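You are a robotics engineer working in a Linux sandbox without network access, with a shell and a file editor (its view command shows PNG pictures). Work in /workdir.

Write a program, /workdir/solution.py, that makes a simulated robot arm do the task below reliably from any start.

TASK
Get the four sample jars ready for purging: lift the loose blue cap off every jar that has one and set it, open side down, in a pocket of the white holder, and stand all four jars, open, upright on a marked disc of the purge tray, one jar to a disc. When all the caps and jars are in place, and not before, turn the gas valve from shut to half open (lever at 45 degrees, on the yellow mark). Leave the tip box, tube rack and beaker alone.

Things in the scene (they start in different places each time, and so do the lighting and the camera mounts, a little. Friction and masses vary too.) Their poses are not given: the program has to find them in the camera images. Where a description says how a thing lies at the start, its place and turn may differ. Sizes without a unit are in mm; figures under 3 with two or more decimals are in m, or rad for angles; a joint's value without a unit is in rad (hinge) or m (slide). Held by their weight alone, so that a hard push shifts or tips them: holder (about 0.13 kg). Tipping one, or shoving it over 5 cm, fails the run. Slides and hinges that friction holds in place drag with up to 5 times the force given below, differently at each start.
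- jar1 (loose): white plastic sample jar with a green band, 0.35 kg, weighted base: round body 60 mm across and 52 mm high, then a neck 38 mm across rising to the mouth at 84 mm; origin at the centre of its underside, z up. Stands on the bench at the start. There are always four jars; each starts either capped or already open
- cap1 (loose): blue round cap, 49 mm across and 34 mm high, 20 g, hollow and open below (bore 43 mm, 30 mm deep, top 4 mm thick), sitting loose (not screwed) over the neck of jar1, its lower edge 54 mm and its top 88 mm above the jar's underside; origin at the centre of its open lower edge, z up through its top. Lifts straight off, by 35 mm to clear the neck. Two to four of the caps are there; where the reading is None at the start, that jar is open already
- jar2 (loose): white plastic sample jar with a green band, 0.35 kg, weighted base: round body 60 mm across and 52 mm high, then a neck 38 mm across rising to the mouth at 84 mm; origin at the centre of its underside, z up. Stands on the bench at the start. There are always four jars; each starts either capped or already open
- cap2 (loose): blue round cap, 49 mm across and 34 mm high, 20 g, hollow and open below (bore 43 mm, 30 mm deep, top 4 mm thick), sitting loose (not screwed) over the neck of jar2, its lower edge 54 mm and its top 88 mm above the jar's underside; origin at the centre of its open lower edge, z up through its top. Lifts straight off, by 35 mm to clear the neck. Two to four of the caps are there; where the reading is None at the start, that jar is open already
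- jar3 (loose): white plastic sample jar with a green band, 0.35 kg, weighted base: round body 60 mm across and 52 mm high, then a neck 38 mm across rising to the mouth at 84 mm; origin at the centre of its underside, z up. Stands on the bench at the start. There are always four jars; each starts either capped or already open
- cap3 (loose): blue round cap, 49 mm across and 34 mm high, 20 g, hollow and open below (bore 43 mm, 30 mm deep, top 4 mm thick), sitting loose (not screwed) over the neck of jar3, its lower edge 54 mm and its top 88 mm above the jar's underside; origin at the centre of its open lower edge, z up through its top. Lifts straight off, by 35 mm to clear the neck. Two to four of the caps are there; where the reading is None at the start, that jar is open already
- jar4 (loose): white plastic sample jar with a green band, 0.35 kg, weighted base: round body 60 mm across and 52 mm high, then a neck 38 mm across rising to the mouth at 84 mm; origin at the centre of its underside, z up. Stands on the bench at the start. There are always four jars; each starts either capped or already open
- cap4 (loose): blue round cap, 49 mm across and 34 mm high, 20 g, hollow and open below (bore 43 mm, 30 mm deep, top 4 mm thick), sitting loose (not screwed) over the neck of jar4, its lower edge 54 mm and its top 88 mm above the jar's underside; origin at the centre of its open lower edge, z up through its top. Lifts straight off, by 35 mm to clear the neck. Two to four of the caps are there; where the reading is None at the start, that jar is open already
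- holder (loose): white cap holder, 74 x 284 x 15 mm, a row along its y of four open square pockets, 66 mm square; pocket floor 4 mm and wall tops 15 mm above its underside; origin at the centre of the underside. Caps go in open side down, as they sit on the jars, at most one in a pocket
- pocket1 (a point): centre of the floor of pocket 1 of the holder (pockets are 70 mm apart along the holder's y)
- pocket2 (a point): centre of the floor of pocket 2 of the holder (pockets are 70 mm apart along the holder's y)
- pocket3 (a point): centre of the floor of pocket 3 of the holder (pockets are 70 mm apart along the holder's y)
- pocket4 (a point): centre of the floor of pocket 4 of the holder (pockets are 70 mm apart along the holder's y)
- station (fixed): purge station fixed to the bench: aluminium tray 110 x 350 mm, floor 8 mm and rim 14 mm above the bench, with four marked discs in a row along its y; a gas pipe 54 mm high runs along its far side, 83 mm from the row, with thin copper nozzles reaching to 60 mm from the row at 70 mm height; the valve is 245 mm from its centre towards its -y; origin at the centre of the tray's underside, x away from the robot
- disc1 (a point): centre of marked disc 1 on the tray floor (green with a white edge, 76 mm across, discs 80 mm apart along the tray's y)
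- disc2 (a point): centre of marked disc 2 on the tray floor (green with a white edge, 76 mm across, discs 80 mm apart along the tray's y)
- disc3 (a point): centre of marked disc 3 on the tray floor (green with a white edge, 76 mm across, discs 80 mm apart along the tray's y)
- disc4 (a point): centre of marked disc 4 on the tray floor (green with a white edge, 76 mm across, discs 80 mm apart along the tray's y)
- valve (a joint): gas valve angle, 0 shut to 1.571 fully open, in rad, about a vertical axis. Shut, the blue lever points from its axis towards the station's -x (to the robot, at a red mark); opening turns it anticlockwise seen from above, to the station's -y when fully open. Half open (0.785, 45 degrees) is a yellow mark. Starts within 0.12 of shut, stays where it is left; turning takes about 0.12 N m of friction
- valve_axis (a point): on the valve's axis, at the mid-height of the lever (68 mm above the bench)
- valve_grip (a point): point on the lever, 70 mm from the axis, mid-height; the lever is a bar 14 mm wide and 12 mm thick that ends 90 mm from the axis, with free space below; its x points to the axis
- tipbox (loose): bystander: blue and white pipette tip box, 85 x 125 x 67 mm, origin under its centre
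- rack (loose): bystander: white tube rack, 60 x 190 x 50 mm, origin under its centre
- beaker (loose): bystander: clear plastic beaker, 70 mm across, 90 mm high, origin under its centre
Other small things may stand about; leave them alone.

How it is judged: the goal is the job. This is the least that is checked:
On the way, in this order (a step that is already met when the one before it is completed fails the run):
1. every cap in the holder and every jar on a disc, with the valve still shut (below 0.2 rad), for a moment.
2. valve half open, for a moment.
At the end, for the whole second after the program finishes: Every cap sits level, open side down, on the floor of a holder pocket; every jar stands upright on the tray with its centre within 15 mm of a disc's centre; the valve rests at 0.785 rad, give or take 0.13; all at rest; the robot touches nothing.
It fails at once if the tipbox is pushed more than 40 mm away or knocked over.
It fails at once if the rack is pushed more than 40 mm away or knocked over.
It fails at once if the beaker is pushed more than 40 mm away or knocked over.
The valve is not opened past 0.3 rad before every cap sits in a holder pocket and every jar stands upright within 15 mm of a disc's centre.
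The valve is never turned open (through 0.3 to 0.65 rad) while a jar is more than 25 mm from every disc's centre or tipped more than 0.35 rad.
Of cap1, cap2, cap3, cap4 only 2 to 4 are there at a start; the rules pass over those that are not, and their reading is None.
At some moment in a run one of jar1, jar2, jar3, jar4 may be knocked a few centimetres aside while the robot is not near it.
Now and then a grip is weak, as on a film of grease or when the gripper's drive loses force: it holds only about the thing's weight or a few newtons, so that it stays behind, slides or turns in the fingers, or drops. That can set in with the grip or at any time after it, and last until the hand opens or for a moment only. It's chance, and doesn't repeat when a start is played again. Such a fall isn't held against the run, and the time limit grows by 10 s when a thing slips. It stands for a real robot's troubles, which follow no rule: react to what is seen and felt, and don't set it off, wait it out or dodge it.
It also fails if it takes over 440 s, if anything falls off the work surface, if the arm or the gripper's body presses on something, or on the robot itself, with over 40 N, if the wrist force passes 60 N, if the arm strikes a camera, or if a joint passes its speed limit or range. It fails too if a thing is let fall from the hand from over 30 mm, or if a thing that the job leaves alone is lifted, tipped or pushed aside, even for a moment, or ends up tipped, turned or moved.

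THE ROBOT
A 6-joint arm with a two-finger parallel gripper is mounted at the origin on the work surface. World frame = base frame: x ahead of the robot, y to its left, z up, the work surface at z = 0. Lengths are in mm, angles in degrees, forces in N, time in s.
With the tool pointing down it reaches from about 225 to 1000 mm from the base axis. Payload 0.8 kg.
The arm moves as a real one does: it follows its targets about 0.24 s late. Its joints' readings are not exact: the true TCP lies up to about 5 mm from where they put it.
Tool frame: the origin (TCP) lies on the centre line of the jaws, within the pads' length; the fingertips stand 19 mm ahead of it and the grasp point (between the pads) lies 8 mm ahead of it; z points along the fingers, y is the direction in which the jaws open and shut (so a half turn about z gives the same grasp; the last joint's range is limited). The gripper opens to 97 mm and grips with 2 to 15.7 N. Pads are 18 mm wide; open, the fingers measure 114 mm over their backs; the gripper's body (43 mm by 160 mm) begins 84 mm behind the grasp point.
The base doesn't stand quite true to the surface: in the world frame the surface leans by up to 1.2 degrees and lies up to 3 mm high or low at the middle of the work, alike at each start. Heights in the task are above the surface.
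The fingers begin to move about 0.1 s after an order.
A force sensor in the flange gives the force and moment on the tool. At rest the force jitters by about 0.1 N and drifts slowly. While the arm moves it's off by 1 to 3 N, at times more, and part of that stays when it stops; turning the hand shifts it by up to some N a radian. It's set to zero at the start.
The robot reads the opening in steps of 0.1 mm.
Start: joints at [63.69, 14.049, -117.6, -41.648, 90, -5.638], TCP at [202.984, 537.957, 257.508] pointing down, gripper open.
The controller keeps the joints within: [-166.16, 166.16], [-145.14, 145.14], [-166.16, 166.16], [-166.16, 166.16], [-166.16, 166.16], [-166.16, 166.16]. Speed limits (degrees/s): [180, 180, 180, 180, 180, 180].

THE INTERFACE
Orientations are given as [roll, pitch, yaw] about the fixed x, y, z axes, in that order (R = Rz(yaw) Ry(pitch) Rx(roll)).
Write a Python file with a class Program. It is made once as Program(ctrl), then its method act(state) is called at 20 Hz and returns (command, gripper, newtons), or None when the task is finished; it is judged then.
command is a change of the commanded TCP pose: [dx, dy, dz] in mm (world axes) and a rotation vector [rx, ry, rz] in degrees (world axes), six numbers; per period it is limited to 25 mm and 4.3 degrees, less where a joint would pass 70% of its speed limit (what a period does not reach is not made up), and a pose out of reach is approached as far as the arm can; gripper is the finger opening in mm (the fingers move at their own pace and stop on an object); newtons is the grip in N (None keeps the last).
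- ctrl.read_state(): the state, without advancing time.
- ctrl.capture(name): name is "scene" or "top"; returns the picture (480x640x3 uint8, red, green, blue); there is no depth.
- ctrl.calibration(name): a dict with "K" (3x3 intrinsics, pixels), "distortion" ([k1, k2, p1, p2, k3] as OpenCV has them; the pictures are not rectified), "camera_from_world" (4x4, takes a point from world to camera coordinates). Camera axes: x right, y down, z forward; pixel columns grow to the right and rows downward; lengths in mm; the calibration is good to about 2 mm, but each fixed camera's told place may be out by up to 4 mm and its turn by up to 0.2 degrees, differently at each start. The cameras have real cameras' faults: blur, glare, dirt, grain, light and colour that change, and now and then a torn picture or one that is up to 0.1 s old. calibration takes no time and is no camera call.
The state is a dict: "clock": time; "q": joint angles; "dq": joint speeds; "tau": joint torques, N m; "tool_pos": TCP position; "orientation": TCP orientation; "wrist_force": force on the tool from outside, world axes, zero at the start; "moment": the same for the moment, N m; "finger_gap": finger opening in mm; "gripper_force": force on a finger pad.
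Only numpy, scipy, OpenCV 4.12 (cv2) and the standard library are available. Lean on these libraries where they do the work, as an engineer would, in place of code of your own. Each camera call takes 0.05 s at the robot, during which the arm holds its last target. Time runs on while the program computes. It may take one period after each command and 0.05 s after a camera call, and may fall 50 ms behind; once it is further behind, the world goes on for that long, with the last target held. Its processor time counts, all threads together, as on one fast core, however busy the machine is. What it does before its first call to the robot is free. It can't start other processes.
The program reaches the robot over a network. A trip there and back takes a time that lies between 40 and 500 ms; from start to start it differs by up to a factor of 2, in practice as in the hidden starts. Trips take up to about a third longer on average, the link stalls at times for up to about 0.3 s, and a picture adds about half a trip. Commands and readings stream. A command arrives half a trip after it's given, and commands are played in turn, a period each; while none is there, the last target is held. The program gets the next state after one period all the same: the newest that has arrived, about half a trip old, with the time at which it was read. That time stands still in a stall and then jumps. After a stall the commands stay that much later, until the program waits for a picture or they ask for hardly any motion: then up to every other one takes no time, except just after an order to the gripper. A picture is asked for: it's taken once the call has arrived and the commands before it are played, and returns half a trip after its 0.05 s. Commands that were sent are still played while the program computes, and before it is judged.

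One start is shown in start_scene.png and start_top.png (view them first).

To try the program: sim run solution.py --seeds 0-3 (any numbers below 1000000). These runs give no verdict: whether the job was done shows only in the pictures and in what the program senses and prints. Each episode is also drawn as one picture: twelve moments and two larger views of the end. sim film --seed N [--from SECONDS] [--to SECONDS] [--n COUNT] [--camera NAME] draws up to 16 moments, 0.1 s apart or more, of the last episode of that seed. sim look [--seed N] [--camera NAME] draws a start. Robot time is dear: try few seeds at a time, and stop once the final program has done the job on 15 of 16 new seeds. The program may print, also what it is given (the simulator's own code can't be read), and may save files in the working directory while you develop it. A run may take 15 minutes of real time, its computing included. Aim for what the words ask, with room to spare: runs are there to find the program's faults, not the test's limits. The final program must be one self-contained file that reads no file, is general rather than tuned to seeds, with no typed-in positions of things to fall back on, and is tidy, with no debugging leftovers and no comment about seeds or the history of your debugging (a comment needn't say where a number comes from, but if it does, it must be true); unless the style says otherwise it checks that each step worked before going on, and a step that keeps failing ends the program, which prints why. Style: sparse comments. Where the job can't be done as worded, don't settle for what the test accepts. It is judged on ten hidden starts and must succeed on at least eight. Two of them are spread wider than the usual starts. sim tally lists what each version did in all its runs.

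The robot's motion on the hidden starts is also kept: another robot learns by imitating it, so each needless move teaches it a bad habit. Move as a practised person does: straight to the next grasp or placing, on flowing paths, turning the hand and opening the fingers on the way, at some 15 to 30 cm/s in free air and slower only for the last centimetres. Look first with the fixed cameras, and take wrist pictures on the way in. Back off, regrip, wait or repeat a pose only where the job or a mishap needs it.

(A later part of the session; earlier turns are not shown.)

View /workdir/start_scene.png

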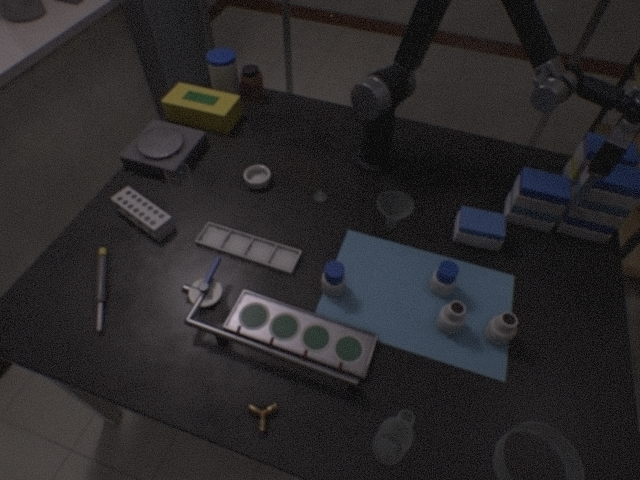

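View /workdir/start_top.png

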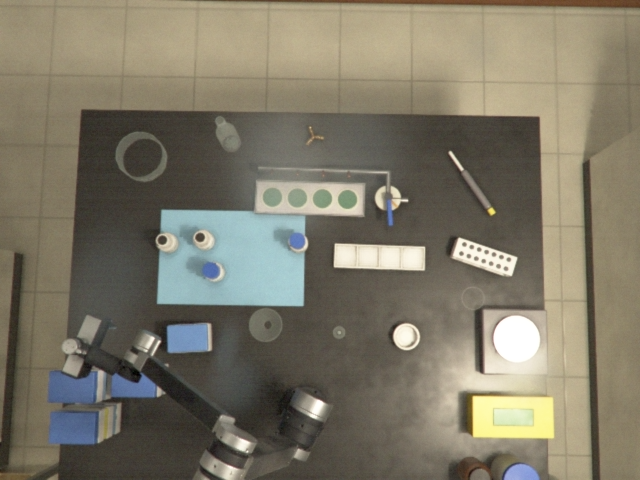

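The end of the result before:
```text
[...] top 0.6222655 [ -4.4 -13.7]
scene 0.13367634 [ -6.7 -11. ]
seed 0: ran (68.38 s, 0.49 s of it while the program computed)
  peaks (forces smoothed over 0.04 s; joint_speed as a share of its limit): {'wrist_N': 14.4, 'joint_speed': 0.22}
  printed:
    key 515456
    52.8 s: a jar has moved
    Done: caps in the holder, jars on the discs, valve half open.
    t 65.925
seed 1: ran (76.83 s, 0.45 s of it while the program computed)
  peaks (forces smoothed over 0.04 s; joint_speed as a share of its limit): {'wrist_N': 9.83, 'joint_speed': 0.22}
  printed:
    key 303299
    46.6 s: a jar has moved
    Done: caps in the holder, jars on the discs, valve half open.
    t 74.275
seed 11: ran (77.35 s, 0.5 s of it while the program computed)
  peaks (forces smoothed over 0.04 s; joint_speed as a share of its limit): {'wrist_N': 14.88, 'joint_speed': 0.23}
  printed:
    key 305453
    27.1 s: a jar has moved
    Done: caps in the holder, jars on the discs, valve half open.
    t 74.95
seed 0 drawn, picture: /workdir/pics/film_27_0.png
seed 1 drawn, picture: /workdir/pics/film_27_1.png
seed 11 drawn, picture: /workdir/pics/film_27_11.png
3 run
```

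```bash
cd /workdir; python3 an.py 515456 303299 305453; cat > hand.py <<'E'
import sys
from lg import *
from solution import *
for k in sys.argv[1:]:
    R=load(k);P=[r for r in R if r[0]=='pic'];o=[]
    b=bench(R,P[-1]);a=Arm()
    for r in P[2:]:
        if r[1]!='scene' or r[4] is None: continue
        a.state=r[3];h=a.measured
        if np.abs(r[3]['dq']).max()>6: continue
        s,p=View(b.cameras[1],r[2]).find(HAND.raised(h[2]+160),around(h[[0,1,3]],12,1.5))
        o.append('[%.0f %.0f] %.2f(%.1f,%.1f)'%(*h[:2],s,*(p[:2]-h[:2])))
    print(k,*o)
E
python3 hand.py 515456 303299 305453; python3 lg.py 303299 65 75 2
```

View /workdir/pics/film_27_11.png

```text
== 515456
s 4.6 0 [433. 199.] C0.58(-3,-1) J0.73(-1,0) hC0.62(1,1) C0.49(-0,-1)
s 11.9 1 [435. 194.] C0.59(-3,-1) J0.73(0,0) hJ0.78(-3,-2) C0.50(-2,-1) p0.70(2,0)
s 20.0 1 [529. 282.] C0.62(-2,-1) hJ0.65(0,0) D0.91(3,0) C0.53(-1,-1) p0.74(1,1)
s 27.8 1 [628. 320.] hC0.52(-1,-1) D0.90(3,-0) D0.91(3,-0) hC0.35(-2,-2) p0.76(0,0)
s 35.9 1 [628. 320.] hJ0.67(-4,-1) D0.90(3,-0) D0.91(3,0) hC0.44(-1,-1) p0.73(0,0) p0.77(-3,0)
s 43.5 1 [566. 432.] D0.93(3,0) D0.90(3,-0) D0.91(3,0) hC0.54(-1,-2) p0.75(1,1) p0.76(-2,0)
s 51.7 1 [566. 432.] D0.93(3,0) D0.90(3,0) D0.91(3,0) hJ0.10(-10,-0) p0.71(2,1) p0.75(-2,0) p0.76(-1,-0)
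s 53.3 1 [566. 432.] D0.92(3,0) D0.89(3,0) D0.92(3,-0) J0.10(-10,-2) p0.74(1,1) p0.76(-2,0) p0.78(-1,-0)
s 53.9 1 [566. 432.] D0.92(3,0) D0.90(3,-1) D0.92(3,-0) hJ0.61(0,0) p0.76(0,0) p0.77(-2,0) p0.77(0,0)
s 62.1 1 [ 592. -275.] D0.91(3,0) D0.90(3,-0) D0.92(3,0) D0.90(4,0) p0.74(0,1) p0.75(-2,0) p0.72(1,0)
s 66.5 1 [ 606. -325.] D0.92(3,0) D0.90(3,-0) D0.91(3,-0) D0.91(4,0) p0.74(1,1) p0.77(-2,0) p0.77(-2,-1) valve 0.73/0.755
t 66.9 1 [ 606. -325.] D0.92(3,0) D0.93(3,-0) D0.93(3,0) D0.91(4,0) p0.90(2,-2) p0.76(0,-2) p0.68(1,-2) valve -0.01/0.698
== 303299
s 5.1 0 [531. 160.] hC0.54(2,-1) C0.43(1,-2) C0.45(0,-3) hC0.17(-1,2)
s 13.5 1 [533. 152.] hJ0.69(-3,-1) C0.43(1,-2) C0.44(-0,-3) hC0.48(-2,-2) p0.71(3,2)
s 20.1 1 [529. 275.] D0.84(3,1) C0.43(2,-2) hC0.46(-1,-3) hC-0.02(-3,-6) p0.73(3,3)
s 29.1 1 [529. 275.] D0.85(3,1) C0.43(1,-2) hJ0.41(-3,-2) hC-0.00(13,-12) p0.67(2,1) p0.70(5,4)
s 36.1 1 [510. 412.] D0.82(3,1) hC0.43(1,-2) D0.73(3,1) C0.49(-3,-2) p0.69(2,0) p0.72(5,3)
s 45.4 1 [510. 412.] D0.83(3,1) hJ-0.00(4,5) D0.75(3,1) C0.49(-3,-2) p0.70(2,0) p0.66(5,2) p0.70(6,3)
s 47.1 1 [510. 412.] D0.80(3,1) J-0.01(11,10) D0.76(3,1) C0.49(-3,-2) p0.61(3,2) p0.67(5,2) p0.68(6,3)
s 47.6 1 [510. 412.] D0.81(3,1) J0.49(0,0) D0.75(4,1) C0.48(-3,-2) p0.65(2,1) p0.67(4,2) p0.66(6,2)
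s 55.4 1 [382. 270.] D0.86(3,1) D0.71(3,1) D0.83(4,1) hC0.45(-2,-2) p0.62(2,1) p0.66(5,2) p0.67(6,3)
s 63.3 1 [382. 270.] D0.87(3,1) D0.72(3,1) D0.82(4,1) hJ0.41(-1,-3) p0.62(2,1) p0.66(4,2) p0.65(5,2) p0.65(3,2)
s 70.5 1 [ 618. -121.] D0.86(3,1) D0.67(3,1) D0.79(4,1) D0.60(-1,1) hp0.64(3,2) hp-0.01(6,4) hp0.11(9,1) hp0.24(2,2)
s 74.9 1 [ 643. -163.] D0.84(3,1) D0.66(3,1) D0.78(4,1) D0.61(-1,1) hp0.07(2,1) hp-0.01(7,11) hp0.09(-4,-2) hp0.75(2,1) valve 0.72/0.750
t 75.3 1 [ 643. -163.] D0.87(3,1) D0.86(3,2) D0.87(4,2) D0.84(0,2) hp0.90(3,0) hp0.45(4,-1) hp-0.01(-4,-11) hp0.42(2,0) valve -0.00/0.698
== 305453
s 5.4 0 [571.  52.] hC0.62(-2,-0) C0.74(-0,-1) C0.73(-0,-2) C0.73(-1,-1)
s 12.4 1 [575.  50.] hJ0.61(-5,-1) C0.76(-1,-2) C0.72(-0,-2) C0.74(1,-2) p0.48(-1,-3)
s 19.4 1 [654. 269.] D0.76(2,0) hC0.76(-1,-2) hC-0.01(1,-1) hC0.67(-2,-1) p0.50(-1,-3)
s 27.7 1 [654. 269.] D0.67(15,11) hJ0.85(-4,-2) hC0.09(1,-1) hC0.44(-2,-2) p0.48(0,-3) p0.48(1,-2)
s 28.1 1 [654. 269.] J0.75(0,0) hJ0.85(0,0) hC-0.05(10,2) hC0.28(0,2) p0.48(-2,-4) p0.48(1,-2)
s 34.3 1 [ 688. -110.] hJ0.70(0,-0) hD0.77(3,-0) C0.70(-0,-3) C0.76(-0,-1) hp0.01(5,-3) hp0.47(1,-2)
s 41.6 1 [486. 306.] D0.76(0,0) D0.76(3,-0) hC0.72(-2,-2) hC0.05(1,1) p0.48(0,-2) p0.48(2,-2)
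s 49.2 1 [486. 306.] D0.74(0,0) D0.75(3,-0) hJ0.84(-2,-3) hC0.10(2,1) p0.49(0,-4) p0.49(2,-2) p0.52(3,-1)
s 56.7 1 [390. 304.] D0.74(0,0) D0.75(3,-1) D0.80(3,-0) hC0.74(-0,-2) p0.49(-2,-5) p0.48(2,-1) p0.52(1,-2)
s 63.6 1 [390. 304.] D0.75(-0,-0) D0.75(3,-0) D0.81(3,-0) hJ0.87(1,-3) p0.48(-1,-3) p0.48(2,-2) p0.52(1,-2) p0.64(5,-2)
s 71.2 1 [ 587. -244.] D0.82(-0,-0) D0.77(3,-1) D0.81(3,0) D0.86(2,1) p0.47(-0,-3) p0.46(0,-1) p0.51(2,-1) p0.62(6,-1)
s 75.4 1 [ 603. -289.] D0.76(-0,-0) D0.76(3,-0) D0.80(3,0) D0.84(2,0) p0.49(-0,-4) p0.47(2,-2) p0.50(2,-0) p0.63(3,-2) valve 0.64/0.770
t 75.9 1 [ 603. -289.] D0.69(0,1) D0.72(3,0) D0.74(3,0) D0.77(1,1) p0.53(-0,-2) p0.68(2,-2) p0.79(2,-1) p0.82(5,-2) valve 0.00/0.698
515456 [431 199] 0.72(-0.2,0.2) [437 189] 0.71(1.7,-12.6) [531 279] 0.90(0.0,-11.2) [630 316] 0.89(0.7,-12.6) [628 317] 0.89(-7.2,-10.5) [569 427] 0.90(1.1,-13.1) [567 429] 0.93(-6.0,-10.9) [568 432] 0.94(0.7,0.7) [568 432] 0.93(-1.2,2.0) [593 -270] 0.83(3.9,6.9) [608 -325] 0.41(5.6,1.7)
303299 [531 160] 0.94(-0.2,0.4) [531 149] 0.93(-3.0,-13.3) [531 270] 0.96(4.9,-8.6) [528 272] 0.96(-4.2,-14.8) [511 408] 0.94(0.7,-11.3) [510 407] 0.94(-3.6,-13.5) [510 411] 0.97(2.2,-1.7) [510 411] 0.97(-0.8,-0.7) [386 269] 0.96(13.7,-5.1) [383 267] 0.96(5.4,-15.4) [615 -118] 0.87(0.5,11.0) [643 -163] 0.75(5.6,3.2)
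305453 [572 53] 0.97(0.2,0.2) [573 46] 0.98(-7.9,-12.4) [654 266] 0.93(-1.1,-11.6) [653 266] 0.12(-13.5,-4.2) [654 269] 0.95(-1.9,-0.4) [688 -107] 0.95(-0.6,10.7) [486 302] 0.92(0.2,-14.1) [485 301] 0.90(-5.3,-15.4) [393 300] 0.86(8.4,-11.1) [586 -241] 0.90(3.7,7.7) [602 -289] 0.77(5.4,2.6)
65.01 [433.3 265.  123.    0. ] [378.6 265.9  78.7  -0. ] [-5.4  0.1 -4.9] 30 37.6 12.0
65.14 [459.9 263.7 123.    0. ] [377.2 264.9  91.6  -0.1] [-4.9  0.2 -4.8] 30 37.6 12.0
65.22 [487.5 262.4 123.    0. ] [376.7 264.1  99.3  -0. ] [-5.4 -0.1 -4.2] 30 37.6 12.0
65.33 [515.  261.1 123.    0. ] [380.8 264.1 109.3  -0. ] [-5.4 -0.3 -4.6] 30 37.6 12.0
65.44 [542.5 259.7 123.    0. ] [391.5 264.8 115.7   0. ] [-5.7 -0.3 -3.9] 30 37.6 12.0
65.54 [570.1 258.4 123.    0. ] [407.7 265.3 121.3   0. ] [-6.4  0.7 -4.7] 30 37.6 12.0
65.64 [596.4 257.1 123.    0. ] [428.4 265.1 124.9   0. ] [-5.5  0.8 -4.4] 30 37.6 12.0
65.73 [618.  256.1 123.    0. ] [449.9 264.2 125.6  -0. ] [-5.6  0.4 -3.4] 30 37.6 12.0
65.84 [633.2 255.3 122.1   0. ] [477.7 262.9 125.8  -0. ] [-6.   0.  -3.8] 30 37.6 12.0
65.93 [641.8 254.9 118.5   0. ] [502.3 261.7 125.9  -0. ] [-4.8 -1.  -4.9] 30 37.6 12.0
66.04 [645.2 254.7 110.8   0. ] [531.8 260.2 126.   -0. ] [-5.9 -0.9 -4.7] 30 37.6 12.0
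66.13 [645.9 254.7 104.2   0. ] [556.8 259.  126.   -0.1] [-5.9 -0.3 -4.5] 30 37.6 12.0
66.21 [646.  254.7 101.7   0. ] [576.5 257.9 126.1  -0.1] [-5.7  0.1 -5.2] 30 37.6 12.0
66.34 [646.  254.7 100.1   0. ] [606.8 256.2 126.1  -0.1] [-4.7 -0.  -3. ] 30 37.6 12.0
66.42 [646.  254.7  98.4   0. ] [621.2 255.3 125.4  -0.1] [-3.9  0.5 -3.6] 30 37.6 12.0
66.54 [646.  254.7  96.7   0. ] [634.8 254.6 121.6  -0.1] [-4.   0.4 -3.4] 30 37.6 12.0
66.64 [646.1 254.7  95.1   0. ] [640.4 254.2 114.4  -0.1] [-4.5  0.2 -4. ] 30 37.6 12.0
66.73 [646.1 254.7  93.4   0. ] [642.2 254.  107.6  -0.1] [-5.3  0.3 -4.3] 30 37.6 12.0
66.83 [646.1 254.7  91.7   0. ] [643.8 254.2 103.7  -0. ] [-5.4  0.  -4.4] 30 37.6 12.0
66.88 [646.1 254.7  90.    0. ] [644.4 254.3 102.3  -0. ] [-5.5 -0.3 -4.3] 30 37.6 12.0
67.03 [646.1 254.7  88.4   0. ] [645.6 254.6  99.5  -0. ] [-5.4 -0.1 -3.7] 30 37.6 12.0
67.14 [646.1 254.7  86.7   0. ] [646.  254.6  97.5  -0. ] [-5.2  0.1 -3.6] 30 37.6 12.0
67.21 [646.1 254.7  85.    0. ] [646.1 254.6  96.3  -0. ] [-5.1  0.2 -3.9] 30 37.6 12.0
67.33 [646.1 254.7  83.5   0. ] [646.4 254.6  94.3  -0. ] [-5.4 -0.5 -4.3] 30 37.6 12.0
67.44 [646.1 254.7  83.    0. ] [646.6 254.7  92.7  -0. ] [-5.  -0.7 -4.5] 30 37.6 12.0
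67.52 [646.1 254.7  83.    0. ] [646.7 254.7  91.7  -0. ] [-4.9 -0.2 -4. ] 30 37.6 12.0
67.62 [646.1 254.7  83.    0. ] [646.9 254.7  90.   -0. ] [-5.6  0.3 -4.4] 50 37.6 12.0
67.73 [646.1 254.7  83.3   0. ] [647.1 254.8  88.4  -0. ] [-5.1  0.2 -3.8] 50 37.6 12.0
67.83 [646.1 254.7  86.6   0. ] [647.3 254.8  86.8  -0. ] [-4.7  0.2 -3.6] 50 37.6 12.0
67.94 [646.1 254.7  96.    0. ] [647.4 254.9  85.3  -0. ] [-4.9 -0.5 -3.9] 50 37.6 12.0
68.04 [646.  254.2 109.4   0. ] [647.7 254.9  84.7  -0. ] [-4.7 -0.2 -0.4] 50 38.8 0.0
68.14 [645.8 251.4 119.3   0.1] [648.1 255.   85.   -0. ] [-5.   0.   0.6] 50 47.8 0.0
68.22 [645.3 244.2 123.7   0.3] [648.1 255.   85.   -0. ] [-4.9 -0.1  0.6] 50 49.6 0.0
68.31 [644.2 230.5 124.9   0.7] [648.1 255.   85.   -0. ] [-5.1  0.2  0.7] 50 49.9 0.0
68.42 [642.7 210.5 125.    1.3] [646.4 254.5  84.3  -0. ] [-4.4  0.1 -0.6] 50 50.1 0.0
68.54 [640.8 185.2 125.    2. ] [645.1 254.1  92.8   0. ] [-5.4  0.4  0.1] 40 50.1 0.0
68.62 [638.8 158.1 125.    2.8] [645.  253.2 101.9   0. ] [-5.1  0.4  0.1] 40 50.1 0.0
68.73 [636.7 130.9 125.    3.6] [646.1 249.8 114.9   0.2] [-5.4 -0.3  0.2] 40 50.1 0.0
68.79 [634.7 103.8 125.    4.4] [647.5 246.4 120.1   0.3] [-5.4 -0.1  0.8] 40 50.1 0.0
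68.94 [632.6  76.6 125.    5.2] [645.6 228.6 124.2   0.8] [-5.2  0.3 -0.4] 40 49.5 0.0
69.03 [630.6  49.5 125.    6. ] [643.6 213.2 124.    1.3] [-4.1  0.2  0.5] 40 42.4 0.0
69.13 [628.5  22.3 125.    6.8] [641.9 188.8 124.4   1.9] [-5.6  0.7 -0. ] 40 40.2 0.0
69.21 [626.5  -4.9 125.    7.5] [640.6 170.  124.6   2.5] [-5.2  0.3 -0. ] 40 40.0 0.0
69.27 [624.4 -32.  124.9   8.3] [639.6 154.9 124.7   2.9] [-4.8  0.1 -0.1] 40 40.0 0.0
69.42 [622.4 -59.  123.7   9.1] [636.6 114.9 124.8   4. ] [-5.5 -0.   0.1] 40 40.0 0.0
69.50 [620.5 -83.2 121.6   9.8] [634.9  92.4 124.9   4.7] [-5.6  1.  -0. ] 40 40.0 0.0
69.62 [ 619.2 -101.6  119.8   10.4] [632.3  58.6 124.9   5.7] [-5.   0.1  0. ] 40 40.0 0.0
69.73 [ 618.2 -113.9  118.7   10.7] [630.1  29.2 124.9   6.5] [-4.1  0.4  0.8] 40 40.0 0.0
69.84 [ 617.8 -120.   118.1   10.9] [627.8  -0.1 124.9   7.4] [-4.7  0.7 -0.4] 40 40.0 0.0
69.88 [ 617.7 -121.3  118.    10.9] [627.  -11.4 124.8   7.7] [-4.9 -0.4  0.2] 40 40.0 0.0
PIC scene 70.5333
69.92 [ 617.7 -121.3  117.7   10.9] [626.3 -20.4 124.7   8. ] [-5.3 -0.1 -0.1] 40 40.0 0.0
70.61 [ 617.7 -121.3  114.6   10.9] [ 615.9 -119.2  117.9   10.8] [-4.2 -0.4  0.1] 40 40.0 0.0
70.73 [ 617.7 -121.3  105.8   10.9] [ 617.  -120.5  117.8   10.9] [-4.5 -0.4 -0.1] 40 40.0 0.0
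70.84 [ 617.7 -121.3   92.9   10.9] [ 617.4 -120.9  117.8   10.9] [-4.  -0.1  0.1] 40 40.0 0.0
70.95 [ 617.7 -121.3   82.3   10.9] [ 617.6 -121.1  117.8   10.9] [-4.  -0.3  0.1] 40 40.0 0.0
71.05 [ 617.7 -121.3   75.2   10.9] [ 617.8 -121.3  117.7   10.9] [-4.4 -0.2  0.4] 40 40.0 0.0
71.15 [ 617.7 -121.3   70.2   10.9] [ 618.1 -121.5  116.6   10.9] [-4.4 -1.   0.3] 40 40.0 0.0
71.24 [ 617.7 -121.3   69.    10.9] [ 619.  -121.8  113.4   10.9] [-4.9 -0.6  0.2] 40 40.0 0.0
71.33 [ 617.7 -121.3   69.    10.9] [ 620.3 -122.2  107.    10.9] [-4.7 -0.7  0.8] 6 40.0 0.0
71.43 [ 617.7 -121.3   69.    10.9] [ 621.5 -122.6   97.4   10.9] [-3.8 -0.7  0.9] 6 40.0 0.0
71.50 [ 617.7 -121.4   69.    11. ] [ 620.9 -122.5   90.3   10.9] [-4.1  0.4  0.3] 6 40.0 0.0
71.65 [ 617.9 -122.4   69.    11.8] [ 618.9 -121.9   77.3   10.9] [-3.4 -0.6  0.3] 6 40.0 0.0
71.74 [ 618.6 -125.1   69.    14.1] [ 618.3 -121.7   72.9   10.9] [-4.1 -0.5  0.3] 6 40.0 0.0
71.83 [ 619.7 -129.1   69.    17.5] [ 618.2 -121.7   70.9   10.9] [-4.4 -0.4  0.6] 6 36.8 0.0
71.91 [ 621.2 -133.3   69.    21.2] [ 618.2 -121.7   70.1   10.9] [-4.5 -0.3  1.1] 6 26.4 0.0
72.03 [ 622.9 -137.4   69.    24.8] [ 618.2 -121.9   69.7   10.9] [-5.4 -0.4  2.3] 6 14.0 12.0
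72.13 [ 624.9 -141.3   69.    28.4] [ 618.2 -121.9   69.7   11. ] [-6.7 -0.3  3.6] 6 14.0 12.0
72.23 [ 627.1 -145.2   69.    32. ] [ 618.2 -122.2   69.6   11.6] [-5.1  0.9  4.6] 6 14.0 12.0
72.34 [ 629.6 -148.8   69.    35.7] [ 618.5 -123.7   69.6   13.3] [ 1.6 -0.2  4.6] 6 14.0 12.0
72.43 [ 632.3 -152.3   69.    39.3] [ 619.1 -126.2   69.6   15.6] [0.5 0.2 3.6] 6 14.0 12.1
72.54 [ 635.2 -155.7   69.    42.9] [ 620.2 -130.    69.6   19. ] [-0.4  0.9  5.8] 6 14.0 12.0
72.63 [ 638.3 -158.8   69.    46.5] [ 621.5 -133.5   69.6   22.1] [-0.5  0.7  6.2] 6 14.0 12.0
72.74 [ 641.  -161.2   69.    49.5] [ 623.3 -137.6   69.6   25.9] [-0.5  1.7  6.9] 6 14.0 12.0
72.84 [ 642.4 -162.5   69.    51. ] [ 625.3 -141.4   69.5   29.5] [-1.3  2.   7.3] 6 14.0 12.0
72.93 [ 642.7 -162.7   69.    51.3] [ 627.3 -144.8   69.5   32.8] [-1.5  1.5  7.2] 6 14.0 12.0
73.01 [ 642.7 -162.7   69.    51.3] [ 629.1 -147.4   69.5   35.6] [-1.2  1.4  8. ] 6 14.0 12.0
73.12 [ 642.7 -162.7   69.    51.3] [ 632.1 -151.4   69.5   39.8] [-2.   1.5  9.1] 6 14.0 12.0
73.25 [ 642.7 -162.7   69.    51.3] [ 635.6 -155.3   69.5   44.2] [-1.4  2.1  8.5] 6 14.0 12.0
73.31 [ 642.7 -162.7   69.    51.3] [ 637.2 -156.9   69.5   46.1] [-1.6  2.3  8.9] 44 14.0 12.0
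73.38 [ 642.7 -162.7   69.2   51.3] [ 638.7 -158.3   69.5   47.8] [-1.4  2.2  9.6] 44 14.0 12.0
73.55 [ 642.7 -162.7   72.2   51.3] [ 641.  -160.3   69.5   50.4] [-2.1  2.5  9.2] 44 14.0 12.0
73.61 [ 642.7 -162.7   80.6   51.3] [ 641.3 -160.6   69.5   50.8] [-2.3  3.4  9.6] 44 14.0 12.0
73.69 [ 642.7 -162.7   94.    51.3] [ 641.6 -160.8   69.5   51.1] [-1.4  2.7  9.1] 44 14.0 12.0
73.84 [ 642.7 -162.7  107.4   51.3] [ 640.2 -161.5   67.3   51.3] [-0.7 -0.2  0.2] 44 24.3 0.0
73.92 [ 642.7 -162.7  115.8   51.3] [ 639.7 -161.7   66.6   51.3] [-1.  -0.1  0.2] 44 36.0 0.0
74.04 [ 642.7 -162.7  118.8   51.3] [ 640.7 -162.2   67.2   51.3] [-1.2 -0.4  0.7] 44 43.3 0.0
74.14 [ 642.7 -162.7  119.    51.3] [ 641.2 -162.5   67.5   51.3] [-1.  -0.1  0.2] 44 43.9 0.0
74.23 [ 642.7 -162.7  119.    51.3] [ 640.6 -162.3   68.3   51.3] [-1.  -0.6  0.2] 44 44.0 0.0
PIC scene 74.8667
74.28 [ 642.7 -162.7  119.    51.3] [ 640.5 -162.3   70.7   51.3] [-0.7 -0.8 -1. ] 44 44.0 0.0
```

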